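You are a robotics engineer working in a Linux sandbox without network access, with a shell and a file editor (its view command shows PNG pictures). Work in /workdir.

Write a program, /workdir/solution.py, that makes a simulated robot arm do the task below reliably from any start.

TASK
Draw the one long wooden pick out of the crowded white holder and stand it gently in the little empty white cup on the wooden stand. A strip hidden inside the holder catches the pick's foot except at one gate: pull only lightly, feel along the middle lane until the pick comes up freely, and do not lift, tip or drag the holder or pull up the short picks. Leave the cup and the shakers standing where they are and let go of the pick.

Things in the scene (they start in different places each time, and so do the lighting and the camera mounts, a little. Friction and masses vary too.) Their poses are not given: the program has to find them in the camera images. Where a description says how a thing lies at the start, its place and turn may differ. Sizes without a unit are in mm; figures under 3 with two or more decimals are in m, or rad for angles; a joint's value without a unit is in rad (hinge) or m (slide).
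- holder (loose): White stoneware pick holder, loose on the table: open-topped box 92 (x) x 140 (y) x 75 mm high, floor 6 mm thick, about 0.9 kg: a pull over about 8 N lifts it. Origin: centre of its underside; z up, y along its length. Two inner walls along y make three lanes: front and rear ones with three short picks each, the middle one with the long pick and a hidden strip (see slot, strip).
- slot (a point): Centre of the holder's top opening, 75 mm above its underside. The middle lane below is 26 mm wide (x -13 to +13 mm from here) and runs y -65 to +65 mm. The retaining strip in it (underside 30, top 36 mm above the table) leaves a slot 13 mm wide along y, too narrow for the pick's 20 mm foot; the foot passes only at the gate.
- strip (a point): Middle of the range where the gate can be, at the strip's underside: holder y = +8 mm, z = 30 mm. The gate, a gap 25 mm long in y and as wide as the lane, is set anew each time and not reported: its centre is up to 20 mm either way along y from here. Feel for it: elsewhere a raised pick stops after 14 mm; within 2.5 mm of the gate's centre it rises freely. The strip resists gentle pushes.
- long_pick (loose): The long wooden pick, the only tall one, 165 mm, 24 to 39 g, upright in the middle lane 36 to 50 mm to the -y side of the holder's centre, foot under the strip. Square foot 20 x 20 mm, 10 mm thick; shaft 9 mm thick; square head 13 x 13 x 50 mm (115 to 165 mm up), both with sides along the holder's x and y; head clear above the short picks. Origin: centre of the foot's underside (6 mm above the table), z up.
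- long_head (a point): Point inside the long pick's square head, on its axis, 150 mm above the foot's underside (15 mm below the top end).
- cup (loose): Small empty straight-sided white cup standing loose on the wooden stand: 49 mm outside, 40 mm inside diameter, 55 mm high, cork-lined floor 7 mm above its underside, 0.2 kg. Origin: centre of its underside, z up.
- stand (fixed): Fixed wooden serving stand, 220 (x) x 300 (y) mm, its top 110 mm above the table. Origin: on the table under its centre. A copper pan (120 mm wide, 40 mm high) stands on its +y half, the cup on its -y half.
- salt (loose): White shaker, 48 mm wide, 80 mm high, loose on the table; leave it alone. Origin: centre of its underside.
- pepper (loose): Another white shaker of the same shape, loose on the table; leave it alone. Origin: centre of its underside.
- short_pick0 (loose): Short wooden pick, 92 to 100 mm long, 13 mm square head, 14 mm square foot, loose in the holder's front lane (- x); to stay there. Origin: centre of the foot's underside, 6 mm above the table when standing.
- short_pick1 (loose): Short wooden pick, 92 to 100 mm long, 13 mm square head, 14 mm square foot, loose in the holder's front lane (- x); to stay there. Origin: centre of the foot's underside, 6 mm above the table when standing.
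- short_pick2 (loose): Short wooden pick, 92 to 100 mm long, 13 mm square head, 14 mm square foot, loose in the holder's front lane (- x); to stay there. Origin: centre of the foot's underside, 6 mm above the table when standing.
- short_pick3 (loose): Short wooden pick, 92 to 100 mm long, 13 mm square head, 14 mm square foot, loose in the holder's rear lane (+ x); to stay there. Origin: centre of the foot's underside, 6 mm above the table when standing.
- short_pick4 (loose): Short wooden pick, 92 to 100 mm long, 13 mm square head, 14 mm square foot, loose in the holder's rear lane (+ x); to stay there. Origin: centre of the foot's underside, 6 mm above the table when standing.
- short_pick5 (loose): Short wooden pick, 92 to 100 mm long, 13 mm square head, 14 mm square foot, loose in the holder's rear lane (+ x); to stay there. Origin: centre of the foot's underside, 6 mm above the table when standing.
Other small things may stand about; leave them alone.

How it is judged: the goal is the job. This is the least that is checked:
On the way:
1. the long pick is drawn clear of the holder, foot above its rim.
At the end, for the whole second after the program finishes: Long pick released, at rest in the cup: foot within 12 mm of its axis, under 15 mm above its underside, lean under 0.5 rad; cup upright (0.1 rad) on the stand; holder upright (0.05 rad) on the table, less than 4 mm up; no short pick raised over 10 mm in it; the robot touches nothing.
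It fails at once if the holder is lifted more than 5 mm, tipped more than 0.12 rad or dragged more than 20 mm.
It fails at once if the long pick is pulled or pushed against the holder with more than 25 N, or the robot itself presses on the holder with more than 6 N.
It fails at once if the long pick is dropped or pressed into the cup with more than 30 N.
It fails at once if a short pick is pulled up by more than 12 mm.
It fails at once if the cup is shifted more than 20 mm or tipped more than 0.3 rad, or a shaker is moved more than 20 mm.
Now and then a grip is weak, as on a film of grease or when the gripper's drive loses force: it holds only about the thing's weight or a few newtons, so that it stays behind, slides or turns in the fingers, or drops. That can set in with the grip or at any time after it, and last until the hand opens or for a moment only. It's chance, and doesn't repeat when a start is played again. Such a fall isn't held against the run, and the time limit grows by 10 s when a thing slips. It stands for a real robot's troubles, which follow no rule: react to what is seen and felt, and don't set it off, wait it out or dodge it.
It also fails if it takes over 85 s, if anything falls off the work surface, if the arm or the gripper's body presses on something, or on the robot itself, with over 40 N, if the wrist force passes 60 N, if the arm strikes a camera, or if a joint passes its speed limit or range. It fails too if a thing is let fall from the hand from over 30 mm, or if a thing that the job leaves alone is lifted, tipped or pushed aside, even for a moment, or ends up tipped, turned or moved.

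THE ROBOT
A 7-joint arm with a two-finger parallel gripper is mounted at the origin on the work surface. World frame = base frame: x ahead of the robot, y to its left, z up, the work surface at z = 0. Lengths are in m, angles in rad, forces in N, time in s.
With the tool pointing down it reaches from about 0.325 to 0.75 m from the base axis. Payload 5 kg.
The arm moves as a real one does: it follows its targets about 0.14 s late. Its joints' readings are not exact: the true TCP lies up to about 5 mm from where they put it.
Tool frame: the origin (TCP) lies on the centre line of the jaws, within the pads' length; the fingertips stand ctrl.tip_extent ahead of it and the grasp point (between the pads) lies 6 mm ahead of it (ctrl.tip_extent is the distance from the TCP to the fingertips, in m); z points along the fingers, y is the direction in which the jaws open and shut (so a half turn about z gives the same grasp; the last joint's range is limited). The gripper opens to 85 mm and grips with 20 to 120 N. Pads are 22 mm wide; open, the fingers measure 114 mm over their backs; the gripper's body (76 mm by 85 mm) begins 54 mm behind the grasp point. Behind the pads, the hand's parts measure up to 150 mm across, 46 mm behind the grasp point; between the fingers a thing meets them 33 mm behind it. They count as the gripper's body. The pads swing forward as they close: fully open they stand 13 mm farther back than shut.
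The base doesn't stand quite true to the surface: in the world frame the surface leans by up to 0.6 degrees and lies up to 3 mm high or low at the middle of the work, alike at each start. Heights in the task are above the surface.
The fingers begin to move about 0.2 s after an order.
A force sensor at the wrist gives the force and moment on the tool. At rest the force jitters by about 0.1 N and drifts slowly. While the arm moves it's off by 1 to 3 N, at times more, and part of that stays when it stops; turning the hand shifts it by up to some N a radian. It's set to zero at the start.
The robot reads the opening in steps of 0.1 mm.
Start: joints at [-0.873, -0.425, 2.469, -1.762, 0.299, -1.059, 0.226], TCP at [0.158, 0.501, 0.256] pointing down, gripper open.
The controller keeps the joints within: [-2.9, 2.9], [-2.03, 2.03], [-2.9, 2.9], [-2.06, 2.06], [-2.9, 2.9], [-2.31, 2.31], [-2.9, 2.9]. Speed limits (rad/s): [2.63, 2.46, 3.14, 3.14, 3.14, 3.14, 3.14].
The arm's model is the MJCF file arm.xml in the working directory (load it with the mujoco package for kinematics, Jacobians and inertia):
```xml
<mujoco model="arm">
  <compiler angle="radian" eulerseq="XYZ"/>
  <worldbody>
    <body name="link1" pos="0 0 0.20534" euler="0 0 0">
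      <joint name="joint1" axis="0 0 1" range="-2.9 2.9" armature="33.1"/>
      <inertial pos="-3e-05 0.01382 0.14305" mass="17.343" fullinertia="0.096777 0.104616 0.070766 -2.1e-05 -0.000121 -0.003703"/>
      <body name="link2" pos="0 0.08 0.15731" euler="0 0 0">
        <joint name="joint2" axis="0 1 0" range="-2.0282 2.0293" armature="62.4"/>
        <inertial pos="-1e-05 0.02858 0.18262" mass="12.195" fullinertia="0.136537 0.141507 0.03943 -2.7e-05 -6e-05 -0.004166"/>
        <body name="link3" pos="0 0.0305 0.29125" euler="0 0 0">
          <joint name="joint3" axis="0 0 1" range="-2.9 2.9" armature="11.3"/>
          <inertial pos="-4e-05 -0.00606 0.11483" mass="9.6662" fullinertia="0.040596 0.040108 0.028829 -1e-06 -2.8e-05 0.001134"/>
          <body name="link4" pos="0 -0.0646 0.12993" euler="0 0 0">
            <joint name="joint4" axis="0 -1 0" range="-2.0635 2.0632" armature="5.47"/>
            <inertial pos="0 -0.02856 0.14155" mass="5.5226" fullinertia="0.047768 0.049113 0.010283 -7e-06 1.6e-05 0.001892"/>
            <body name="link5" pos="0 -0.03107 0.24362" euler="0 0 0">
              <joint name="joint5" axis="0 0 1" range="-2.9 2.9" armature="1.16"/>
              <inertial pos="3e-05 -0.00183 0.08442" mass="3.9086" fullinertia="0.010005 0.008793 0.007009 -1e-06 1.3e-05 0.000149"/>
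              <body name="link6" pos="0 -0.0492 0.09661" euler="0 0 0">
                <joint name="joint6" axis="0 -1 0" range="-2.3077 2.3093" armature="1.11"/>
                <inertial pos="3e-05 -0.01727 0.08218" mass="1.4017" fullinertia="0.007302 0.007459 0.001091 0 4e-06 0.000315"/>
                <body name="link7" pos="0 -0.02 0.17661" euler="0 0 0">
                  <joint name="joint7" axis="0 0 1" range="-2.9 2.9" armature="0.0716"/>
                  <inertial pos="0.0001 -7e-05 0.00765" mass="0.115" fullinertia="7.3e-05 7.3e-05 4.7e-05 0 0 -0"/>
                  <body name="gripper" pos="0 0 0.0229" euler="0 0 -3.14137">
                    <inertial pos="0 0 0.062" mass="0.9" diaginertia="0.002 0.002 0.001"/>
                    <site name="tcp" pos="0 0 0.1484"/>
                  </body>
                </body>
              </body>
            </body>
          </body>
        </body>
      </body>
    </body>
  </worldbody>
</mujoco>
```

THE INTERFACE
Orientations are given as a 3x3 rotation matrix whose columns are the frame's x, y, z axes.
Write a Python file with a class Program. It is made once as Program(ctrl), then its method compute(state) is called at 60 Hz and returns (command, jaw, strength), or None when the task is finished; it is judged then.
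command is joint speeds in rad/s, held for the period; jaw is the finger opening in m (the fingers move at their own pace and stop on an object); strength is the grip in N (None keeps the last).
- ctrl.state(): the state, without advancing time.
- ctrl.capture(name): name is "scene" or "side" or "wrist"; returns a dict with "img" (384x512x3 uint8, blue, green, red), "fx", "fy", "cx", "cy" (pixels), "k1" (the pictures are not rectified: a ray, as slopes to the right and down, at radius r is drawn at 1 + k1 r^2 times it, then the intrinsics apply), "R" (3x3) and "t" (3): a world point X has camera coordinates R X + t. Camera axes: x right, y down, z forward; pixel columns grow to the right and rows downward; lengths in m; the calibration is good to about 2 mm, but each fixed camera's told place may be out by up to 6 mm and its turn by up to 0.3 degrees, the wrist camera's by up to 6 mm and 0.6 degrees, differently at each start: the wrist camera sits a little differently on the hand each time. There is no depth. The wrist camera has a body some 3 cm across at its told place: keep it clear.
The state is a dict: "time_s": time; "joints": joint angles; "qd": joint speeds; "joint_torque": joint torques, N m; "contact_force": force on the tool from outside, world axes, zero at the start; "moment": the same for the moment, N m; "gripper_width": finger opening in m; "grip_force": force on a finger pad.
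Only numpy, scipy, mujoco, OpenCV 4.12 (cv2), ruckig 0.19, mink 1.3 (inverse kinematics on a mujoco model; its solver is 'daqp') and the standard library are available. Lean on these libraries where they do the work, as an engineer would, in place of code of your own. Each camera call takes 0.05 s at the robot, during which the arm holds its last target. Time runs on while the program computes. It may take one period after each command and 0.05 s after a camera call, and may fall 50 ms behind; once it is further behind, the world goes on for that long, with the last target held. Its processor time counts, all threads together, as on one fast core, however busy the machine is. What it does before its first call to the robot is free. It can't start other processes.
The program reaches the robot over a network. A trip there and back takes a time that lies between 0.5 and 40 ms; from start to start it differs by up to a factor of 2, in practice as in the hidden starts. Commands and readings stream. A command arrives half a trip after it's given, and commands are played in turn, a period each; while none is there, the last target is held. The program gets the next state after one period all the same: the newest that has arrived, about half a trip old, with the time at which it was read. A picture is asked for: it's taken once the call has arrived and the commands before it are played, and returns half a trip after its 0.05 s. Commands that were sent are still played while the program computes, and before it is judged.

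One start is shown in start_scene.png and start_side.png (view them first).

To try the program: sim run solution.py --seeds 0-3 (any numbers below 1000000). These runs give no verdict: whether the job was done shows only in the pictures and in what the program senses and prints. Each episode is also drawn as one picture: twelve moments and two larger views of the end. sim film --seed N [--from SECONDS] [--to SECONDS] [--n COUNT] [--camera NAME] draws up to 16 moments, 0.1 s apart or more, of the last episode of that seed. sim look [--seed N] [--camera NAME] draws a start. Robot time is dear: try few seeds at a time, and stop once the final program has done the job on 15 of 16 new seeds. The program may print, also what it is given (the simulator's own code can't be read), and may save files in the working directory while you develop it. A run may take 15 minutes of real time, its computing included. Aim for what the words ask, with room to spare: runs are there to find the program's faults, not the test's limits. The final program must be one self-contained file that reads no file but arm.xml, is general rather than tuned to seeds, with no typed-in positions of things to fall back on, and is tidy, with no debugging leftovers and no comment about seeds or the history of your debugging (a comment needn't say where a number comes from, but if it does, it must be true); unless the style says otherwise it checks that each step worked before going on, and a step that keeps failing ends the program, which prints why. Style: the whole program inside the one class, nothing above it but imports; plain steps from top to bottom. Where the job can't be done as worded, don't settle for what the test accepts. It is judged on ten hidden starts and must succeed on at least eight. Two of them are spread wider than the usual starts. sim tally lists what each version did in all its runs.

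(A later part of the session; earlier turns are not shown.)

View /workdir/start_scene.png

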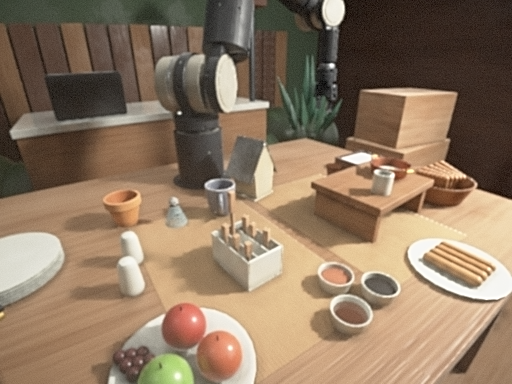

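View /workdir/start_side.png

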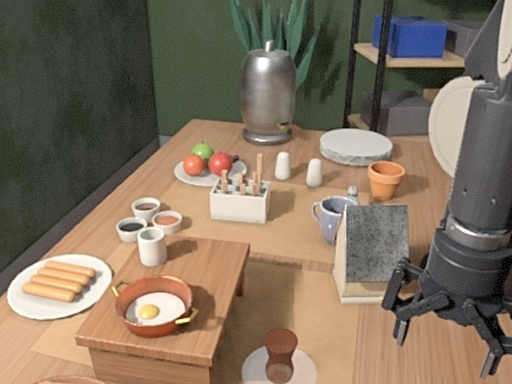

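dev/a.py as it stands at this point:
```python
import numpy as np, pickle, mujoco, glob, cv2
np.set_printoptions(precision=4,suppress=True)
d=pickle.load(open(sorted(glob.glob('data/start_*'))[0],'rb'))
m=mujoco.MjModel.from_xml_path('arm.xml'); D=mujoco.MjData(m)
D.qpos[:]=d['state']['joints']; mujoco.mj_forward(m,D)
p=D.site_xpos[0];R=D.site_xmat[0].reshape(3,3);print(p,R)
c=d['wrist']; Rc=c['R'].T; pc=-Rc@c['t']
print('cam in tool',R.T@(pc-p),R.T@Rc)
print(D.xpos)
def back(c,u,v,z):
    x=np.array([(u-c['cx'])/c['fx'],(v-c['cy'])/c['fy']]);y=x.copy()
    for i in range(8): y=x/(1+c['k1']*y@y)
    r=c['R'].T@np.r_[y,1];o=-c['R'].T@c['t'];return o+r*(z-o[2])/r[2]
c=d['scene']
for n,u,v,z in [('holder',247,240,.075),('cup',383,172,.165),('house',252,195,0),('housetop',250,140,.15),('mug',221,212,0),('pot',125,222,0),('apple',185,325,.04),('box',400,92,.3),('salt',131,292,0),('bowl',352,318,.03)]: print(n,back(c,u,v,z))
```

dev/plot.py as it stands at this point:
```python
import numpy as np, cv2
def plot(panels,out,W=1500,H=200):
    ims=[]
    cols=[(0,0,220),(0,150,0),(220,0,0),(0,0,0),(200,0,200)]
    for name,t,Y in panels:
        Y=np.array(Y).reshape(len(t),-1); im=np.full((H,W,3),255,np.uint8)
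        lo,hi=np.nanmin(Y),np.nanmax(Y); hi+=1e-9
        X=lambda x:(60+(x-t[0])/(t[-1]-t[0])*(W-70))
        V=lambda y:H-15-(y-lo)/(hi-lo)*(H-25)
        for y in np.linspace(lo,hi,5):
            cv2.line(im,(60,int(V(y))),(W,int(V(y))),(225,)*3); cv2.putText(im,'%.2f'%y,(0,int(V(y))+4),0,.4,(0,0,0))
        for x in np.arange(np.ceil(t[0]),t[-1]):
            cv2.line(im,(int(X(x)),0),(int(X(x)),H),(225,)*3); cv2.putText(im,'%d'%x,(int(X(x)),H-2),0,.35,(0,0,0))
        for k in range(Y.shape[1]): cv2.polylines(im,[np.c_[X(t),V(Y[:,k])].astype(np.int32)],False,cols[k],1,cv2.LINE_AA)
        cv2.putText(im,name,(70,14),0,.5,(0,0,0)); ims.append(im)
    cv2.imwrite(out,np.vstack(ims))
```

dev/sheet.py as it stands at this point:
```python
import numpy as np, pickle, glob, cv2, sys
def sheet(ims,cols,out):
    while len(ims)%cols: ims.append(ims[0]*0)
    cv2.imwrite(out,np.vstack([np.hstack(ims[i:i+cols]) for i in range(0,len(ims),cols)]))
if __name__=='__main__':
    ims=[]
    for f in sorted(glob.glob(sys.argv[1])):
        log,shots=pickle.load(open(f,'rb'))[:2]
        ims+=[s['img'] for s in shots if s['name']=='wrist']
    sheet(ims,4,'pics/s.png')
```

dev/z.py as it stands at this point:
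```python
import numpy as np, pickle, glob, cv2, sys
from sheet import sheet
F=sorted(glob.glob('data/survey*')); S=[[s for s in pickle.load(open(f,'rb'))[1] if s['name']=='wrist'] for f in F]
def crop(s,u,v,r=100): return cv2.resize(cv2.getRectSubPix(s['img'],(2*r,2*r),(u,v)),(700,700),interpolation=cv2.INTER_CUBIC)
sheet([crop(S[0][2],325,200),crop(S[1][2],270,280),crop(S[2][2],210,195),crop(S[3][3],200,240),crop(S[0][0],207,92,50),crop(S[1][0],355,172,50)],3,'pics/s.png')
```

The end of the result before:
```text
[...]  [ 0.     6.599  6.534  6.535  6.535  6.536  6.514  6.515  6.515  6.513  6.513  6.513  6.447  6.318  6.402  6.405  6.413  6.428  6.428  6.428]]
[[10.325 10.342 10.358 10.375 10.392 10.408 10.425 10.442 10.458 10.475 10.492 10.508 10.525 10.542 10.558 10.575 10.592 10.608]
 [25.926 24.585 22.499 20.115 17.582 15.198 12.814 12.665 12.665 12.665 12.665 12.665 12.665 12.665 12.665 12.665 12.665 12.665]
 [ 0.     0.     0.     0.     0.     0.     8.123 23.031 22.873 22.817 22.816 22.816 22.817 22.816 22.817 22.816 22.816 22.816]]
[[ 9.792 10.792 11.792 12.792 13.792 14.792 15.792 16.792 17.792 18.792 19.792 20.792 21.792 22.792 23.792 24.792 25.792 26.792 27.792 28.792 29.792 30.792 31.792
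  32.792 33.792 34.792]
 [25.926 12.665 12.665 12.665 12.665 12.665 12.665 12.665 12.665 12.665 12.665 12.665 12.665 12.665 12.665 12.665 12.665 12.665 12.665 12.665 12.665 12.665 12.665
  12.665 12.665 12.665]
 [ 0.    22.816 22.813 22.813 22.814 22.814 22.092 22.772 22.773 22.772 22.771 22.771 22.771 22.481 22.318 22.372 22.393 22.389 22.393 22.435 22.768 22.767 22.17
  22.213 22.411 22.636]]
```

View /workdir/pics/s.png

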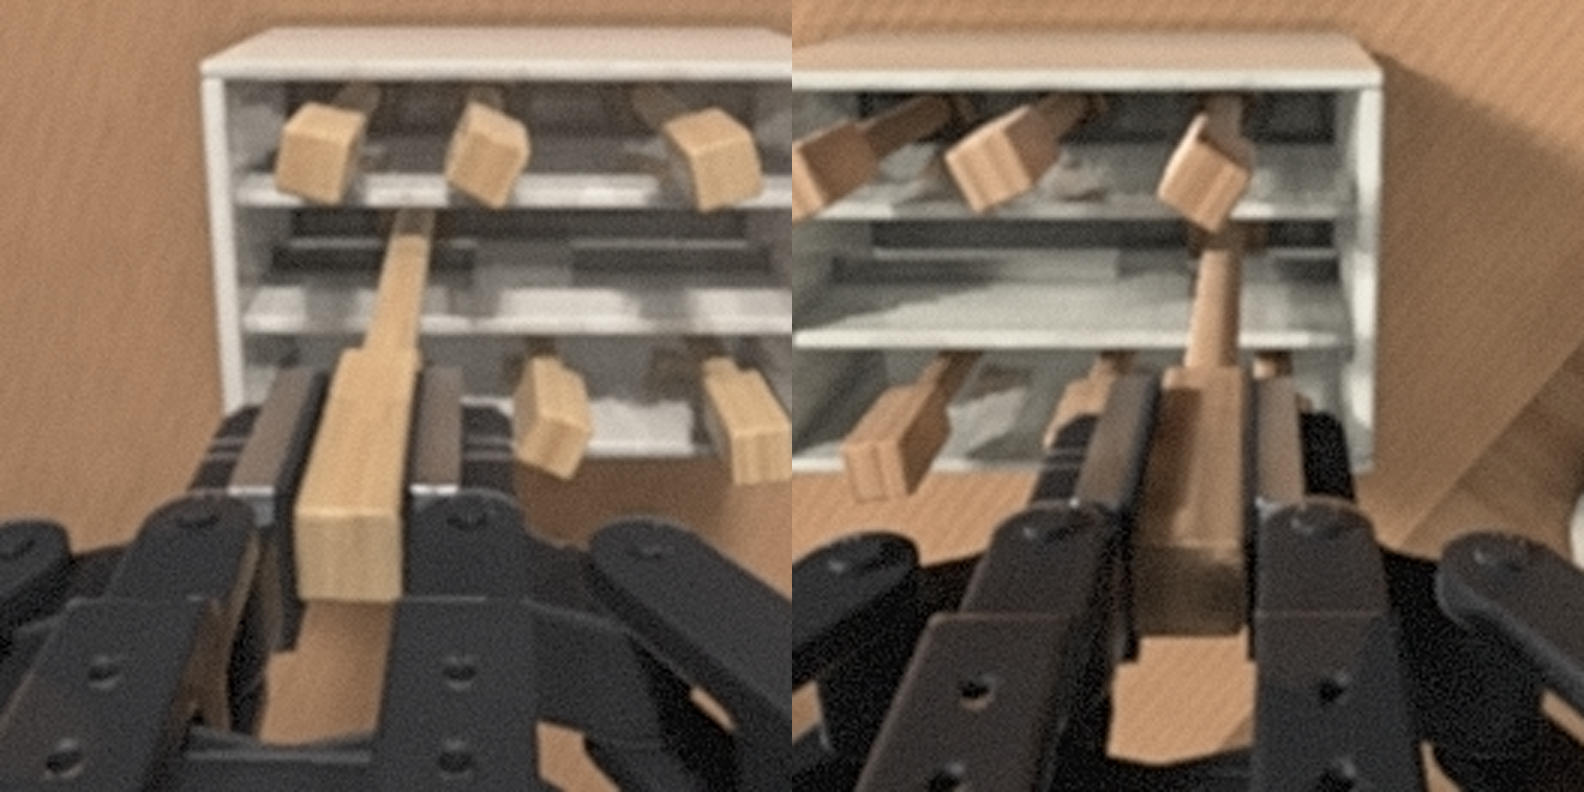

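```bash
cd /workdir; cat > solution.py <<'E'
import collections

import cv2
import mink
import mujoco
import numpy as np
import ruckig
from scipy import fft
from scipy.spatial.transform import Rotation


class Program:
    """Draws the long pick out of its holder, by feel, and stands it in the cup.

    Poses are 4x4 matrices; units are m, rad, N and s. Each step is a generator
    that yields one command per control period.
    """

    DT = 1 / 60

    # The things, in their own frames.
    HOLDER_HALF = np.array([0.046, 0.070])
    HOLDER_WALL = np.array([0.0042, 0.005])
    HOLDER_RIM = 0.075
    HOLDER_FLOOR = 0.006
    FREE_RISE = 0.014               # of the pick, before its foot meets the strip
    GATE_RANGE = (-0.012, 0.028)    # of the gate's centre along the lane
    GATE_PLAY = 0.0025
    STAND_TOP = 0.110
    CUP_RADII = (0.0245, 0.020)
    CUP_RIM = 0.055
    CUP_FLOOR = 0.007
    FOOT = (0.010, 0.0, 0.010)      # half width, bottom, top
    SHAFT = (0.0045, 0.010, 0.115)
    HEAD = (0.0065, 0.115, 0.165)

    # Handling.
    GRIP_AT = 0.144                 # height of the grasp point on the pick
    GRIP = 20.0
    JAW_OPEN = 0.030
    PULL = 2.3                      # held against the strip while sliding
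    TOUCH = 0.9                     # the least force that counts as contact
    CARRY_HEIGHT = 0.190            # of the foot above the table

    # Grid on which things are searched for in a picture.
    CELL, CELLS = 0.0022, 320

    class Failure(Exception):
        """A step cannot be made to work."""

    def __init__(self, ctrl):
        cv2.setNumThreads(1)
        self.model = mujoco.MjModel.from_xml_path("arm.xml")
        self.data = mujoco.MjData(self.model)
        self.target = mink.Configuration(self.model)
        self.tool_task = mink.FrameTask("tcp", "site", 1.0, 0.5)
        self.elbow_task = mink.PostureTask(self.model, [0, 0, 0.01, 0, 0, 0, 0], gain=0.05)
        self.elbow_task.set_target(np.zeros(7))
        self.limits = [
            mink.ConfigurationLimit(self.model, gain=0.1, min_distance_from_limits=0.04),
            mink.VelocityLimit(self.model, {f"joint{i}": 2.0 for i in range(1, 8)})]
        self.holder_templates = [self.template(self.holder_outline, yaw)
                                 for yaw in np.radians(np.arange(0, 180, 3))]
        self.cup_templates = [self.template(self.cup_outline, 0.0)]

        self.mount = np.zeros(6)        # correction to the wrist camera's told pose
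        self.holder = self.cup = None   # their poses in the world
        self.held = None                # the pick's pose in the tool frame
        self.felt_to = None             # how far along the lane the strip has been felt
        self.readings = collections.deque(maxlen=20)
        self.zero, self.force = np.zeros(3), np.zeros(3)
        self.jaw = 0.085

        self.ctrl = ctrl
        self.state = ctrl.state()
        self.target.update(self.state["joints"])
        self.tool = self.tool_at(self.state["joints"])
        self.steps = self.run()

    def compute(self, state):
        self.state = state
        self.readings.append(state["contact_force"])
        self.force += 0.4 * (state["contact_force"] - self.zero - self.force)
        try:
            speeds = next(self.steps, None)
        except self.Failure as why:
            self.report(f"Stopped: {why}")
            return None
        return None if speeds is None else (speeds, self.jaw, self.GRIP)

    def report(self, text):
        print(f"{self.state['time_s']:5.1f} s  {text}")

    # ------------------------------------------------------------------ the job

    def run(self):
        view = yield from self.find_holder_and_cup()
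        pick = yield from self.measure_holder_and_pick(view)
        for _ in range(5):
            done = yield from self.grasp(pick)
            if done and self.in_lane(pick):
                done = (yield from self.feel_for_gate()) and (yield from self.draw_out())
            done = done and (yield from self.carry_to_cup()) and (yield from self.lower_into_cup())
            pick = yield from self.let_go_and_look()
            if self.stands_in_cup(pick):
                self.report("The pick stands in the cup.")
                return
        raise self.Failure("the pick is still not in the cup after five grasps")

    def find_holder_and_cup(self):
        """Sweep the wrist camera over the work surface until both rims have been seen."""
        holder_score, cup_score = 0.45, 0.65
        for base, wrist in ((0.4, -1.5), (-0.25, -1.5), (-0.7, -1.7), (0.1, -1.7), (0.1, -1.35), (0.8, -1.6)):
            yield from self.swing([base, 0.33, 0, -1.14, 0, wrist, 0])
            view = yield from self.look()
            score, pose = self.spot(view, self.holder_templates, 0.0, self.HOLDER_RIM)
            if score > holder_score:
                holder_score, self.holder, holder_view = score, pose, view
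            score, pose = self.spot(view, self.cup_templates, self.STAND_TOP, self.CUP_RIM)
            if score > cup_score:
                cup_score, self.cup = score, pose
            if self.holder is not None and self.cup is not None:
                self.report(f"Holder at {self.holder[:2, 3].round(3)} ({holder_score:.2f}), cup at {self.cup[:2, 3].round(3)} ({cup_score:.2f}).")
                return holder_view
        raise self.Failure("the holder or the cup is not to be seen")

    def measure_holder_and_pick(self, far_view):
        """Fit the holder, the camera's mount and the pick to views with the hand at right angles."""
        if self.holder[:2, 0] @ self.holder[:2, 3] < 0:
            self.holder = self.holder @ self.pose(turn=[0, 0, np.pi])
        crosswise = [self.holder @ self.pose(turn=[0, 0, yaw]) @ self.facing_down([-0.03, 0, 0.28])
                     for yaw in (-np.pi / 2, np.pi / 2)]
        yield from self.move(self.easiest([[pose] for pose in crosswise])[0])
        views = [far_view, (yield from self.look())]
        self.fit_holder(views, (8, 6, 4, 3, 2))

        # The pick starts at the holder's -y end, which tells the two ends apart.
        along = np.arange(0.033, 0.054, 0.001)
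        starts = self.holder @ self.pose([[0, y, self.HOLDER_FLOOR] for y in np.r_[-along, along]])
        pick = starts[self.score_picks(views, starts, 0.07).argmax()]
        end = np.sign(self.in_holder(pick)[1])
        yield from self.move(self.holder @ self.facing_down([-0.05, 0.085 * end, 0.25]))
        views.append((yield from self.look()))
        self.jaw = self.JAW_OPEN
        yield from self.move(self.easiest([[grip @ self.pose([0, 0, -0.06])] for grip in self.grips(pick)])[0])
        views.append((yield from self.look()))

        self.fit_holder(views, (4, 3, 2, 2))
        starts = self.holder @ self.pose([[0, y, self.HOLDER_FLOOR] for y in np.r_[-along, along]])
        pick = starts[self.score_picks(views[1:], starts, 0.07).argmax()]
        pick, match = self.fit_pick(views[1:], pick, [2e-3, 3e-3, 1e-5, 1e-3, 1e-3, 0.02], 0.07)
        if match < 0.35:
            raise self.Failure("the long pick is not to be seen in the holder")
        if self.in_holder(pick)[1] > 0:
            self.holder = self.holder @ self.pose(turn=[0, 0, np.pi])
        self.report(f"Pick at {self.in_holder(pick).round(4)} match {match:.2f} mount {self.mount.round(4)}")
        return pick

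    def fit_holder(self, views, reaches):
        self.holder, match = self.fit(views, self.holder_outline, self.holder,
                                      [0.02, 0.02, 0.004, 0.004, 0.004, 0.1], "white", reaches, calibrate=True)
        if match < 0.5:
            raise self.Failure("the holder's rim does not match the pictures")

    def grips(self, pick):
        """Tool poses that take the pick by its head, the jaws closing along the pick's y.

        For a far cup the hand slants on the pick, which keeps the wrist within reach there.
        """
        slant = np.arcsin(np.clip((np.hypot(*self.cup[:2, 3]) - 0.65) / 0.35, 0, 0.35))
        return [pick @ self.pose([0, 0, self.GRIP_AT], [0, 0, yaw]) @ self.facing_down()
                @ self.pose(turn=[0, slant, 0]) @ self.pose([0, 0, -0.006]) for yaw in (0, np.pi)]

    def grasp(self, pick):
        self.jaw = self.JAW_OPEN
        above, grip = self.easiest([[grip @ self.pose([0, 0, -0.06]), grip] for grip in self.grips(pick)])
        if np.abs(above - self.tool)[:3].max() > 0.01:
            yield from self.move(above)
        yield from self.move(grip @ self.pose([0, 0, 0.001]))
        yield from self.wait(0.25)

        # The pads swing forward as they close, so the hand rises meanwhile not to press the pick down.
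        self.jaw, self.held = 0.0, None
        for tick in range(40):
            yield self.nudge([0, 0, 0.005 * min(tick / 8, 1)])
            if self.held is None and self.state["grip_force"] > 3:
                self.held = np.linalg.inv(self.tool_now()) @ pick
        if self.held is None or not self.holding():
            self.report("The fingers closed on nothing.")
            return False
        self.held = self.centred(self.held)
        return True

    def centred(self, held):
        """The pick's pose once the pads have centred it and squared it to their faces."""
        across = held[:3, np.abs(held[1, :2]).argmax()]
        square = Rotation.align_vectors([0, np.sign(across[1]), 0], across)[0]
        axes = square.as_matrix() @ held[:3, :3]
        head = (held @ [0, 0, self.GRIP_AT, 1])[:3] * [1, 0, 1]
        return np.r_[np.c_[axes, head - self.GRIP_AT * axes[:, 2]], [[0, 0, 0, 1]]]

    def feel_for_gate(self):
        """Bring the foot up into the gate. False if the grip gave way."""
        for _ in range(3):
            start = self.GATE_RANGE[0] - 0.020 if self.felt_to is None else self.felt_to - 0.014
            shift = [0, start, self.HOLDER_FLOOR + self.FREE_RISE - 0.0008] - self.in_holder(self.pick())
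            if self.felt_to is not None and shift[2] < 0:
                yield from self.move(self.pose([0, 0, shift[2]]) @ self.tool, seconds=0.6)
                shift[2] = 0
            yield from self.move(self.pose(self.holder[:3, :3] @ shift) @ self.tool, speed=0.06)
            view = yield from self.look()
            self.tare()
            before = self.seen_in_hand(view, 0.06)
            if not self.gripping():
                self.report("The grip is weak.")
                return False
            if not (yield from self.slide_along_strip()):
                if not self.gripping():
                    self.report("The grip has gone weak.")
                    return False
                continue

            # A pick that slides in the fingers feels just like one that comes up freely.
            if not (yield from self.rise(self.in_holder(self.pick())[2] + 0.005, 0.006)):
                continue
            after = self.seen_in_hand((yield from self.look()), 0.06)
            slip = np.linalg.inv(before) @ after
            self.report(f"slip {slip[:3,3].round(4)} before {(np.linalg.inv(self.held) @ before)[:3,3].round(4)}")
            if abs(slip[2, 3]) > 0.003 or not self.gripping():
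                self.held = self.held @ self.pose([0, 0, slip[2, 3]])
                self.report("The pick slid in the fingers.")
                return False
            self.report(f"Gate found at y = {1000 * self.in_holder(self.pick())[1]:.1f} mm.")
            return True
        raise self.Failure("no gate was felt along the lane")

    def slide_along_strip(self):
        """Slide the foot along the strip under a light pull until it comes up freely.

        The hand never goes farther past the last contact than the gate's play,
        so when the strip ends the foot comes to rest in the middle of the gate.
        """
        across, along, up = self.holder[:3, :3].T
        goal = self.in_holder(self.pick())[1] + 0.014
        level = self.HOLDER_FLOOR + self.FREE_RISE + 0.0004
        speed = 0.0
        while self.gripping():
            _, y, z = self.in_holder(self.tool_now() @ self.held)
            pull = -self.force[2]
            if pull > self.TOUCH:
                self.felt_to, level, goal = y, z, y + self.GATE_PLAY
                climb = 7e-5 * (self.PULL - pull)
            else:
                climb = 3e-4
            if z > level + 0.0005:
                return True
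            if y > self.GATE_RANGE[1] + 0.005:
                self.felt_to = self.GATE_RANGE[0] - 0.006
                break
            if abs(self.force @ along) > 3.0:
                self.felt_to = y - 2 * self.GATE_PLAY
                break
            speed = min(speed + 0.007 * self.DT, 0.0045, 4 * (goal - self.in_holder(self.pick())[1]))
            yield self.nudge(speed * along + climb * up + (self.give() @ across) * across)
        return False

    def rise(self, height, top_speed):
        """Raise the foot to a height in the holder, giving way sideways. False if it is caught."""
        speed = 0.0
        while (left := height - self.in_holder(self.pick())[2]) > 1e-4 and self.holding():
            if self.force[2] < -self.PULL:
                yield from self.move(self.pose([0, 0, -0.002]) @ self.tool, seconds=0.4)
                return False
            speed = min(speed + 1.5 * top_speed * self.DT, top_speed, np.sqrt(3 * top_speed * left))
            yield self.nudge(speed * self.holder[:3, 2] + self.give())
        return True

    def draw_out(self):
        """Draw the pick through the gate and up past the short picks."""
        for height, speed in ((0.038, 0.015), (0.120, 0.05)):
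            for _ in range(3):
                if (yield from self.rise(height, speed)):
                    break
            else:
                raise self.Failure("the pick keeps catching on its way out of the holder")
        return self.holding()

    def carry_to_cup(self):
        """Bring the foot over the middle of the cup, judged with both in the same picture."""
        lifted = self.pose([0, 0, self.holder[2, 3] + self.CARRY_HEIGHT - self.pick()[2, 3]]) @ self.tool
        if not (yield from self.move(lifted, seconds=0.9, going=self.holding)):
            return False
        yaws = np.radians(np.arange(0, 360, 15))
        over, _ = self.easiest([[self.over_cup(yaw, self.CARRY_HEIGHT - self.STAND_TOP), self.over_cup(yaw, 0)]
                                for yaw in yaws])
        if not (yield from self.move(over, speed=0.3, going=self.holding)):
            return False

        self.cup[2, 3] = self.holder[2, 3] + self.STAND_TOP
        for _ in range(4):
            view = yield from self.look()
            if not self.holding():
                return False
            self.cup, match = self.fit([view], self.cup_outline, self.cup, [0.01, 0.01, 0.003, 1e-5, 1e-5, 1e-5],
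                                       "white", (12, 8, 5, 3, 2, 2))
            if match < 0.4:
                raise self.Failure("the cup's rim does not match the picture")
            seen = self.seen_in_hand(view, 0.0)
            self.report(f"cup {self.cup[:3,3].round(4)} {match:.2f} seen {(np.linalg.inv(self.held) @ seen)[:3,3].round(4)}")
            self.held = seen
            offset = self.pick()[:3, 3] - self.cup[:3, 3]
            if np.hypot(*offset[:2]) < 0.0015 and self.pick()[2, 2] > np.cos(0.02) and offset[2] < self.CUP_RIM + 0.012:
                return True
            yield from self.move(self.over_cup(self.yaw_of(self.pick()), self.CUP_RIM + 0.008), pivot=self.held, seconds=1.0)
        raise self.Failure("the pick cannot be lined up with the cup")

    def over_cup(self, yaw, height):
        """The tool pose that holds the pick upright on the cup's axis, at a height over its underside."""
        return self.pose(self.cup[:3, 3] + [0, 0, height], [0, 0, yaw]) @ np.linalg.inv(self.held)

    def lower_into_cup(self):
        yield from self.set_down(self.cup[2, 3] + self.CUP_FLOOR, 0.004)
        return self.holding()

    def set_down(self, floor, doubt):
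        """Lower the foot to a floor whose height is known to within a doubt, creeping the last part."""
        drop = self.pick()[2, 3] - floor - doubt
        if drop > 0:
            self.tare()
            yield from self.move(self.pose([0, 0, -drop]) @ self.tool, speed=0.04, going=lambda: self.force[2] < 3)
            yield from self.wait(0.35)
        if self.force[2] < 1.5:
            self.tare()
        while self.force[2] < self.TOUCH and self.pick()[2, 3] > floor - doubt and self.holding():
            yield self.nudge([0, 0, -0.001])
        self.report(f"down {self.pick()[2, 3] - floor:.4f} force {self.force.round(2)}")

    def let_go_and_look(self):
        """Put the pick down if it is still held, draw back and find where it is."""
        last = self.pick()
        if self.holding() and self.in_lane(last):
            yield from self.set_down(self.holder[2, 3] + self.HOLDER_FLOOR, 0.0015)
            last = self.pick()
        self.jaw = self.JAW_OPEN
        yield from self.wait(0.5)
        yield from self.move(self.tool @ self.pose([0, 0, -0.06]))
        views = [(yield from self.look())]
        last = self.pose(last[:3, 3], [0, 0, self.yaw_of(last)])
        last[2, 3] = self.holder[2, 3] + self.HOLDER_FLOOR if self.in_lane(last) else self.cup[2, 3] + self.CUP_FLOOR
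        steps = np.arange(-0.006, 0.0061, 0.001)
        poses = last @ self.pose([[x, y, 0] for x in steps[4:-4] for y in steps])
        scores = self.score_picks(views, poses, 0.07)
        pick, match = self.fit_pick(views, poses[scores.argmax()], [2e-3, 3e-3, 1e-5, 1e-3, 1e-3, 0.02], 0.07)
        self.report(f"found {(np.linalg.inv(last) @ pick)[:3,3].round(4)} score {scores.max():.2f} match {match:.2f}")
        if match < 0.35:
            raise self.Failure("the pick is lost")
        return pick

    def stands_in_cup(self, pick):
        offset = pick[:3, 3] - self.cup[:3, 3]
        return np.hypot(*offset[:2]) < 0.010 and offset[2] < 0.013 and pick[2, 2] > np.cos(0.3)

    def in_lane(self, pick):
        x, y, z = self.in_holder(pick)
        return abs(x) < 0.013 and abs(y) < 0.065 and z < self.HOLDER_RIM

    # ------------------------------------------------------------------ poses

    @staticmethod
    def pose(place=(0, 0, 0), turn=(0, 0, 0)):
        """A pose, or an array of them, from a place and a rotation vector."""
        place, turn = np.broadcast_arrays(np.array(place, float), np.array(turn, float))
        pose = np.zeros(place.shape[:-1] + (4, 4))
        pose[..., :3, :3] = Rotation.from_rotvec(turn.copy()).as_matrix()
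        pose[..., :3, 3], pose[..., 3, 3] = place, 1
        return pose

    def facing_down(self, place=(0, 0, 0)):
        return self.pose(place, [np.pi, 0, 0])

    @staticmethod
    def yaw_of(pose):
        return np.arctan2(pose[1, 0] - pose[0, 1], pose[0, 0] + pose[1, 1])

    def in_holder(self, pose):
        return (pose[:3, 3] - self.holder[:3, 3]) @ self.holder[:3, :3]

    def pick(self):
        """Where the held pick is being steered to."""
        return self.tool @ self.held

    def tool_at(self, joints):
        self.data.qpos[:] = joints
        mujoco.mj_kinematics(self.model, self.data)
        site = self.data.site("tcp")
        return np.r_[np.c_[site.xmat.reshape(3, 3), site.xpos], [[0, 0, 0, 1]]]

    def tool_now(self):
        return self.tool_at(self.state["joints"])

    # ------------------------------------------------------------------ touch

    def holding(self):
        return 0.007 < self.state["gripper_width"] < 0.022

    def gripping(self):
        return self.holding() and self.state["grip_force"] > 0.6 * self.GRIP

    def tare(self):
        self.zero, self.force = np.mean(self.readings, axis=0), np.zeros(3)

    def give(self):
        """A sideways velocity that eases any sideways force on the pick."""
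        sideways = self.force * [1, 1, 0]
        return 3e-4 * sideways * max(0.0, 1 - 0.6 / (np.linalg.norm(sideways) + 1e-9))

    # ------------------------------------------------------------------ motion

    def solve(self, config, tool, period):
        """Advance a configuration one period towards a tool pose; returns the joint speeds."""
        self.tool_task.set_target(mink.SE3.from_matrix(tool))
        speeds = mink.solve_ik(config, [self.tool_task, self.elbow_task], period, "daqp", 1e-7, limits=self.limits)
        config.integrate_inplace(speeds, period)
        return speeds

    def steer(self, tool):
        self.tool = tool
        speeds = self.solve(self.target, tool, self.DT)
        if np.linalg.norm(self.tool_at(self.target.q)[:3, 3] - tool[:3, 3]) > 0.03:
            raise self.Failure("the hand cannot reach where it has to go")
        return speeds

    def nudge(self, velocity):
        tool = self.tool.copy()
        tool[:3, 3] += np.multiply(velocity, self.DT)
        return self.steer(tool)

    def wait(self, seconds):
        for _ in range(round(seconds / self.DT)):
            yield np.zeros(7)

    def progress(self, top_speed, seconds):
        """Shares of a way from 0 to 1, one per period, jerk-limited to take at least the given time."""
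        plan, trajectory = ruckig.InputParameter(1), ruckig.Trajectory(1)
        plan.current_position, plan.target_position = [0.0], [1.0]
        plan.max_velocity, plan.max_acceleration, plan.max_jerk = [top_speed], [100.0], [32 / seconds ** 3]
        ruckig.Ruckig(1).calculate(plan, trajectory)
        times = np.arange(self.DT, trajectory.duration + self.DT, self.DT)
        return np.array([trajectory.at_time(min(t, trajectory.duration))[0][0] for t in times])

    def path(self, start, end, shares, pivot=np.eye(4)):
        """Tool poses along which the pivot (in the tool frame) goes straight while the hand turns evenly."""
        start, end = start @ pivot, end @ pivot
        turn = Rotation.from_matrix(end[:3, :3] @ start[:3, :3].T).as_rotvec()
        poses = self.pose(turn=np.outer(shares, turn)) @ start
        poses[:, :3, 3] = start[:3, 3] + np.outer(shares, end[:3, 3] - start[:3, 3])
        return poses @ np.linalg.inv(pivot)

    def move(self, tool, speed=0.5, seconds=1.2, pivot=np.eye(4), going=lambda: True):
        """Move in a straight line. False if the condition for going on ceased to hold."""
        length = np.linalg.norm(tool[:3, 3] - self.tool[:3, 3])
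        angle = Rotation.from_matrix(tool[:3, :3] @ self.tool[:3, :3].T).magnitude()
        shares = self.progress(1 / max(length / speed, angle / 1.6, 0.01), seconds)
        speeds = np.zeros(7)
        for pose in self.path(self.tool, tool, shares, pivot):
            if not going():
                yield from self.brake(speeds)
                return False
            speeds = self.steer(pose)
            yield speeds
        return True

    def brake(self, speeds):
        for share in np.linspace(1, 0, 1 + round(np.abs(speeds).max() / 3 / self.DT))[1:]:
            self.target.integrate_inplace(share * speeds, self.DT)
            yield share * speeds
        self.tool = self.tool_at(self.target.q)

    def swing(self, joints):
        start = self.target.q
        way = joints - start
        for share in self.progress(2.0 / np.abs(way).max(), max(1.2, 0.7 * np.abs(way).max())):
            speeds = (start + share * way - self.target.q) / self.DT
            self.target.integrate_inplace(speeds, self.DT)
            yield speeds
        self.tool = self.tool_at(self.target.q)

    def easiest(self, routes):
        """Of several routes (lists of tool poses), the one the arm can follow with the least strain."""
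        config = mink.Configuration(self.model)
        costs = []
        for route in routes:
            config.update(self.target.q)
            cost, start = 0.0, self.tool
            for end in route:
                for pose in self.path(start, end, np.minimum(np.arange(1, 13) / 9, 1)):
                    cost += np.linalg.norm(self.solve(config, pose, 0.2)) * 0.2
                if np.abs(self.tool_at(config.q) - end).max() > 0.002:
                    cost = np.inf
                    break
                straight_elbow, wound_wrist = max(0, config.q[3] + 0.7), max(0, abs(config.q[6]) - 1.7)
                cost, start = cost + 10 * straight_elbow + 2 * wound_wrist, end
            costs.append(cost)
        if np.isinf(min(costs)):
            raise self.Failure("the next place is out of the arm's reach")
        return routes[np.argmin(costs)]

    # ------------------------------------------------------------------ pictures

    def look(self):
        """Let the arm settle and take a wrist picture."""
        yield from self.wait(0.35)
        view = self.ctrl.capture("wrist")
        light = np.log(view["img"].astype(np.float32) + 20)
        blue, green, red = cv2.split(light)
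        view["white"] = light.min(axis=2)
        view["colour"] = cv2.GaussianBlur(cv2.merge([green, 2 * (red - blue), 2 * (red - green)]), (0, 0), 0.7)
        view["told"] = np.linalg.inv(np.r_[np.c_[view["R"], view["t"]], [[0, 0, 0, 1]]])
        view["tool"] = self.tool_now()
        return view

    def camera(self, view, mount=None):
        mount = self.mount if mount is None else mount
        return view["told"] @ self.pose(mount[:3], mount[3:])

    @staticmethod
    def project(view, pose, points):
        """Pixels of points given in a frame whose pose relative to the camera is known."""
        local = points @ pose[..., :3, :3].swapaxes(-1, -2) + pose[..., None, :3, 3]
        slope = local[..., :2] / np.maximum(local[..., 2:], 1e-3)
        radius2 = np.minimum(slope[..., :1] ** 2 + slope[..., 1:] ** 2, 2.0)
        return slope * (1 + view["k1"] * radius2) * [view["fx"], view["fy"]] + [view["cx"], view["cy"]]

    @staticmethod
    def sample(image, pixels):
        """The image's values at the pixels; NaN outside the picture."""
        return cv2.remap(image, pixels.astype(np.float32), None, cv2.INTER_LINEAR, borderValue=(np.nan,) * 4)

    # An outline is (points, normals that point off the thing, which points an eye sees as edges).

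    def holder_outline(self, eye):
        points, normals = [], []
        for half, side in ((self.HOLDER_HALF, 1), (self.HOLDER_HALF - self.HOLDER_WALL, -1)):
            for axis, other in ((0, 1), (1, 0)):
                steps = np.arange(0.004 - half[other], half[other] - 0.003, 0.002)
                for outward in (np.eye(3)[axis], -np.eye(3)[axis]):
                    points.append(half[axis] * outward + np.outer(steps, np.eye(3)[other]))
                    normals.append(np.tile(side * outward, (len(steps), 1)))
        return self.rim_outline(eye, np.vstack(points) + [0, 0, self.HOLDER_RIM], np.vstack(normals))

    def cup_outline(self, eye):
        angles = np.linspace(0, 2 * np.pi, 72, endpoint=False)
        ring = np.c_[np.cos(angles), np.sin(angles), 0 * angles]
        points = np.vstack([radius * ring for radius in self.CUP_RADII]) + [0, 0, self.CUP_RIM]
        return self.rim_outline(eye, points, np.r_[ring, -ring])

    @staticmethod
    def rim_outline(eye, points, normals):
        """A rim's edge is sharp only where the white wall below it faces away."""
        return points, normals, ((eye - points) * normals).sum(axis=1) < 0.004

    def pick_outline(self, eye, lowest, spacing=0.004):
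        """The silhouette of the pick above its height `lowest`, for one eye or an array of them."""
        eye = eye[..., None, :]
        x, y, z = np.eye(3)
        side = np.cross(z, eye)
        side /= np.linalg.norm(side, axis=-1, keepdims=True) + 1e-9
        edges = []  # points, direction of the edge, direction off the pick
        for part in (self.FOOT, self.SHAFT, self.HEAD):
            half, bottom, top = part
            if top <= lowest:
                continue
            heights = np.arange(max(bottom, lowest) + 0.002, top, spacing)[:, None]
            corner = half * (side if part is self.SHAFT else np.sign(side))
            edges += [(sign * corner + heights * z, z, sign * side) for sign in (-1, 1)]
            if part is not self.SHAFT:
                steps = half * np.linspace(-0.6, 0.6, round(0.02 / spacing))[:, None]
                for height, end in ((bottom, -z), (top, z)):
                    near = np.where((eye[..., 2:] - height) * end[2] > 0, -1, 1)
                    for face, run in ((x, y), (y, x)):
                        face = near * np.sign(eye * face)
                        edges.append((half * face + steps * run + height * z, run, face + end))
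        points, runs, off = (np.concatenate(part, axis=-2) for part in zip(*(np.broadcast_arrays(*e) for e in edges)))
        rays = eye - points
        normals = np.cross(runs, rays)
        normals *= (np.sign((normals * off).sum(axis=-1)) / (np.linalg.norm(normals, axis=-1) + 1e-9))[..., None]

        # The head hides what lies behind its underside.
        half, bottom, _ = self.HEAD
        share = (bottom - points[..., 2:]) / np.maximum(rays[..., 2:], 1e-6)
        hidden = (share[..., 0] > 1e-6) & (np.abs(points + share * rays)[..., :2].max(axis=-1) < half)
        return points, normals, ~hidden

    def template(self, outline, yaw):
        """The spectrum of a rim's edge directions as seen from above."""
        points, normals, _ = outline(np.zeros(3))
        turn = self.pose(turn=[0, 0, yaw])[:3, :3]
        points, normals = points @ turn.T, normals @ turn.T
        kernel = np.zeros((self.CELLS, self.CELLS), np.complex64)
        cells = np.round(points[:, :2] / self.CELL).astype(int)
        np.add.at(kernel, tuple(cells.T), -(normals[:, 0] + 1j * normals[:, 1]) / len(points))
        return yaw, fft.fft2(kernel).conj()

    def spot(self, view, templates, base, rim):
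        """Search a picture for the white rim of a thing standing at height `base`: (score, pose)."""
        camera = self.camera(view)
        x, y, z = camera[:3, 3] + camera[:3, 2] * (base + rim - camera[2, 3]) / camera[2, 2]
        steps = (np.arange(self.CELLS) - self.CELLS / 2) * self.CELL
        plane = np.stack(np.broadcast_arrays(x + steps[:, None], y + steps, z), axis=-1)
        from_above = self.sample(view["white"], self.project(view, np.linalg.inv(camera), plane))
        dx, dy = np.nan_to_num(np.gradient(from_above))
        spectrum = fft.fft2(((dx + 1j * dy) / (np.hypot(dx, dy) + 0.04)).astype(np.complex64))
        best = (-np.inf, None)
        for yaw, template in templates:
            scores = fft.ifft2(spectrum * template).real
            cell = np.unravel_index(scores.argmax(), scores.shape)
            if scores[cell] > best[0]:
                best = (scores[cell], self.pose(plane[cell] - [0, 0, rim], [0, 0, yaw]))
        return best

    def score_picks(self, views, poses, lowest):
        """For each pose, how well the pictures show wood inside the pick's outline and a change across it."""
        total = 0
        for view in views:
            camera = self.camera(view)
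            eyes = np.einsum("nj,njk->nk", camera[:3, 3] - poses[:, :3, 3], poses[:, :3, :3])
            points, normals, seen = self.pick_outline(eyes, lowest, 0.007)
            relative = np.linalg.inv(camera) @ poses
            margin = 1.5 * np.linalg.norm(points - eyes[:, None], axis=-1, keepdims=True) / view["fx"] * normals
            inside, outside = (self.sample(view["colour"], self.project(view, relative, points + sign * margin))
                               for sign in (-1, 1))
            change = np.linalg.norm(inside - outside, axis=-1)
            wood = np.clip(inside[..., 1] / 0.4 - 0.6, 0, 1)
            total += (np.nan_to_num(wood * change / (change + 0.15)) * seen).sum(axis=1) / seen.sum(axis=1)
        return total / len(views)

    def fit_pick(self, views, pose, spread, lowest):
        """Refine the pick's pose; it turns about the place where it is gripped."""
        return self.fit(views, lambda eye: self.pick_outline(eye, lowest), pose, spread, "colour", (3, 2, 2),
                        pivot=[0, 0, self.GRIP_AT])

    def seen_in_hand(self, view, lowest):
        """The pick's pose in the tool frame as the camera sees it, allowing for a slide and a swing."""
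        swings = np.arange(-0.2, 0.201, 0.01) if lowest == 0 else [0.0]
        slides = np.arange(-0.004, 0.030, 0.001)
        grip = self.pose([0, 0, 0.006])
        poses = (view["tool"] @ grip @ self.pose([[0, y, 0] for y in (-0.001, 0, 0.001) for _ in swings], [[0, a, 0] for _ in range(3) for a in swings]) @ np.linalg.inv(grip)
                 @ self.held)[:, None] @ self.pose([[0, 0, -s] for s in slides])
        poses = poses.reshape(-1, 4, 4)
        best = poses[self.score_picks([view], poses, lowest).argmax()]
        pick, _ = self.fit_pick([view], best, [3e-4, 1e-3, 2e-3, 0.01, 0.01 if lowest == 0 else 1e-3, 1e-3], lowest)
        return np.linalg.inv(view["tool"]) @ pick

    def find_edges(self, view, relative, points, normals, feature, reach):
        """The nearest strong edge within `reach` pixels across each point: (pixels, directions, strengths)."""
        pixels = self.project(view, relative, points)
        across = self.project(view, relative, points + 1e-3 * normals) - pixels
        across /= np.linalg.norm(across, axis=1, keepdims=True) + 1e-9
        offsets = np.arange(-reach - 1, reach + 1.1, 0.5)
        profile = self.sample(view[feature], pixels[:, None] + offsets[:, None] * across[:, None])
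        drop = profile[:, :-2] - profile[:, 2:]
        if drop.ndim == 3:
            drop = np.linalg.norm(drop, axis=2)
        in_picture, drop = np.isfinite(drop).all(axis=1), np.nan_to_num(drop)
        best = (drop[:, 1:-1] * (1 - 0.5 * (offsets[2:-2] / reach) ** 2)).argmax(axis=1) + 1
        left, peak, right = (drop[np.arange(len(best)), best + step] for step in (-1, 0, 1))
        between = np.clip(0.5 * (left - right) / np.minimum(left - 2 * peak + right, -1e-6), -1, 1)
        shift = offsets[best + 1] + 0.5 * between
        return pixels + shift[:, None] * across, across, np.clip((peak - 0.02) / 0.1, 0, 1) * in_picture

    def fit(self, views, outline, guess, spread, feature, reaches, pivot=(0, 0, 0), calibrate=False):
        """Fit an outline to the edges in the views: (pose, share of the outline that matches).

        `spread` says how far the guess may be out in each of its six freedoms.
        With `calibrate` the wrist camera's mount is fitted along with the pose.
        """
        spread = np.r_[spread, [0.004] * 3, [0.007] * 3] if calibrate else np.array(spread)
        scaled = np.r_[np.zeros(6), self.mount] / spread if calibrate else np.zeros(6)

        def unpack(scaled):
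            x = scaled * spread
            pose = guess @ self.pose(x[:3] + pivot, x[3:6]) @ self.pose(np.negative(pivot))
            mount = x[6:] if calibrate else self.mount
            return pose, mount, [np.linalg.inv(self.camera(view, mount)) @ pose for view in views]

        def errors(scaled):
            return np.concatenate([((self.project(view, relative, points) - pixels) * across).sum(axis=1)
                                   for view, relative, (points, pixels, across, _)
                                   in zip(views, unpack(scaled)[2], edges)])

        for reach in reaches:
            edges = []
            for view, relative in zip(views, unpack(scaled)[2]):
                points, normals, seen = outline(np.linalg.inv(relative)[:3, 3])
                edges.append((points[seen], *self.find_edges(view, relative, points[seen], normals[seen], feature, reach)))
            strength = np.concatenate([edge[3] for edge in edges])
            error = errors(scaled)
            slopes = np.stack([errors(scaled + 1e-3 * unit) - error for unit in np.eye(len(scaled))], axis=1) / 1e-3
            step = np.zeros(len(scaled))
            for _ in range(5):
                weighted = slopes.T * 0.2 * strength / (1 + ((error + slopes @ step) / (0.2 * reach + 0.1)) ** 2)
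                step = -np.linalg.solve(weighted @ slopes + np.eye(len(scaled)), weighted @ error + scaled)
            scaled = scaled + step
        pose, self.mount, _ = unpack(scaled)
        return pose, np.mean((np.abs(errors(scaled)) < 1.0) & (strength > 0.2))
E
cat > dev/wrap.py <<'E'

import pickle, time, sys
Inner = Program
class Program(Inner):
    def __init__(self, ctrl):
        self.log=[]; self.views=[]; self.fits=[]; self.msgs=[]
        super().__init__(ctrl)
    def report(self, text):
        super().report(text); self.msgs.append((self.state['time_s'],text))
    def look(self,*a,**k):
        v = yield from super().look(*a,**k); v['time']=self.state['time_s']; v['n']=len(self.views); self.views.append(v); return v
    def fit(self, views, outline, guess, *a, **k):
        pose, match = super().fit(views, outline, guess, *a, **k)
        for v in views:
            rel=np.linalg.inv(self.camera(v))@pose; p,n,s=outline(np.linalg.inv(rel)[:3,3])
            self.fits.append((v['n'],self.project(v,rel,p[s]),match))
        return pose, match
    def stack(self):
        g=self.steps; out=[]
        while g is not None and hasattr(g,'gi_code'): out.append(g.gi_code.co_name); g=g.gi_yieldfrom
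        return out
    def compute(self, state):
        try: out = super().compute(state)
        except Exception:
            import traceback; print(traceback.format_exc()); out=None
        self.log.append((dict(state), self.tool.copy(), self.target.q, self.stack(), self.force.copy(), None if self.held is None else self.held.copy()))
        if out is None:
            V=[{k:v for k,v in w.items() if k not in('white','colour')} for w in self.views]
            pickle.dump(dict(log=self.log,views=V,fits=self.fits,holder=self.holder,cup=self.cup,mount=self.mount,msgs=self.msgs),open('data/run_%d.pkl'%(time.time()*1000),'wb'))
            for name in ('grasp','slide_along_strip','rise','set_down'):
                F=np.array([l[4] for l in self.log if name in l[3]] or [np.zeros(3)])
                print('   ',name,'Fz %.1f..%.1f'%(F[:,2].min(),F[:,2].max()),'side %.1f'%np.hypot(F[:,0],F[:,1]).max(),end=';')
            print(' id',None if self.holder is None else self.holder[:2,3].round(3))
        return out
E
cat > dev/show.py <<'E'
import numpy as np,pickle,glob,mujoco,sys,cv2
from plot import plot
from sheet import sheet
m=mujoco.MjModel.from_xml_path('arm.xml'); D=mujoco.MjData(m)
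def fk(q): D.qpos[:]=q; mujoco.mj_kinematics(m,D); return D.site_xpos[0].copy()
P=[];ims=[]
files=sorted(glob.glob('data/run_*'))
for a in sys.argv[1:]:
    r=pickle.load(open(files[int(a)],'rb')); print(a,r['holder'][:2,3].round(3))
    log=[l for l in r['log'] if l[5] is not None]; t=np.array([l[0]['time_s'] for l in log]); A=r['holder'][:3,:3]
    P.append(('F %s'%r['holder'][:2,3].round(3),t,np.clip(np.array([l[4] for l in log])@A,-9,12)))
    P.append(('foot y, z',t,np.clip(np.array([((l[1]@l[5])[:3,3]-r['holder'][:3,3])@A for l in log])*1e3,-50,50)))
    for v in r['views'][3:]:
        k=2.4; M=np.array([[k,0,240-k*235],[0,k,290-k*230]]); im=cv2.warpAffine(v['img'],M,(480,580),flags=cv2.INTER_CUBIC)
        for n,uv,match in r['fits']:
            if n==v['n']:
                for p in uv@M[:,:2].T+M[:,2]: cv2.circle(im,tuple(np.round(p).astype(int)),1,(255,0,0),-1)
        cv2.putText(im,'%s: %.1f'%(a,v['time']),(5,20),0,.6,(0,255,255),2); ims.append(im)
plot(P,'pics/s.png',1900,200); sheet(ims,5,'pics/t.png')
E
cat > dev/go.sh <<'E'
cat solution.py dev/wrap.py $2 > dev/cur.py; sim run dev/cur.py --seeds $1
E
sh dev/go.sh 2-3
```

```text
seed 2: ran (46.76 s, 0.51 s of it while the program computed)
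  peaks (forces smoothed over 0.04 s; joint_speed as a share of its limit): {'wrist_N': 4.67, 'joint_speed': 0.64}
  printed:
      4.0 s  Holder at [ 0.479 -0.246] (0.77), cup at [0.561 0.152] (0.87).
      9.3 s  Pick at [ 0.0001 -0.0476  0.006 ] match 0.83 mount [ 0.0009 -0.0035 -0.0006  0.0024 -0.0059 -0.0004]
     27.5 s  slip [ 0.      0.0002 -0.    ] before [ 0.      0.0002 -0.0017]
     27.5 s  Gate found at y = 11.4 mm.
     34.3 s  cup [0.5649 0.1531 0.1092] 0.72 seen [-0.0001 -0.0003 -0.0019]
     35.9 s  cup [0.5649 0.1531 0.1074] 0.86 seen [-0.0001 -0.     -0.0005]
     43.3 s  down -0.0012 force [-0.24  0.04  1.29]
     45.4 s  found [ 0.0001  0.     -0.    ] score 0.70 match 0.75
     45.4 s  The pick stands in the cup.
        grasp Fz -0.4..0.8 side 0.9;    slide_along_strip Fz -2.8..0.4 side 0.9;    rise Fz -0.6..0.2 side 0.5;    set_down Fz -0.3..0.9 side 0.6; id [ 0.483 -0.247]
seed 3: ran (42.0 s, 0.62 s of it while the program computed)
  peaks (forces smoothed over 0.04 s; joint_speed as a share of its limit): {'wrist_N': 4.07, 'joint_speed': 0.64}
  printed:
      4.0 s  Holder at [ 0.519 -0.251] (0.69), cup at [0.634 0.247] (0.92).
      9.2 s  Pick at [-0.0008 -0.0434  0.006 ] match 0.79 mount [0.0012 0.0006 0.0012 0.0042 0.0009 0.0033]
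     22.8 s  slip [-0.0001 -0.0001 -0.0008] before [ 0.     -0.0001 -0.0006]
     22.8 s  Gate found at y = -9.2 mm.
     29.9 s  cup [0.6346 0.2438 0.1106] 0.80 seen [-0.0002 -0.0004 -0.0005]
     31.5 s  cup [0.6348 0.2437 0.1094] 0.78 seen [-0.0002  0.0003 -0.0006]
     38.5 s  down -0.0006 force [ 0.   -0.02  1.03]
     40.5 s  found [ 0.0003 -0.0004 -0.    ] score 0.63 match 0.44
     40.5 s  The pick stands in the cup.
        grasp Fz -0.7..0.5 side 0.5;    slide_along_strip Fz -3.5..0.4 side 1.0;    rise Fz -0.4..0.4 side 0.6;    set_down Fz -0.2..0.7 side 0.5; id [ 0.518 -0.254]
seed 2 drawn, picture: /workdir/pics/film_12_2.png
seed 3 drawn, picture: /workdir/pics/film_12_3.png
2 run
```

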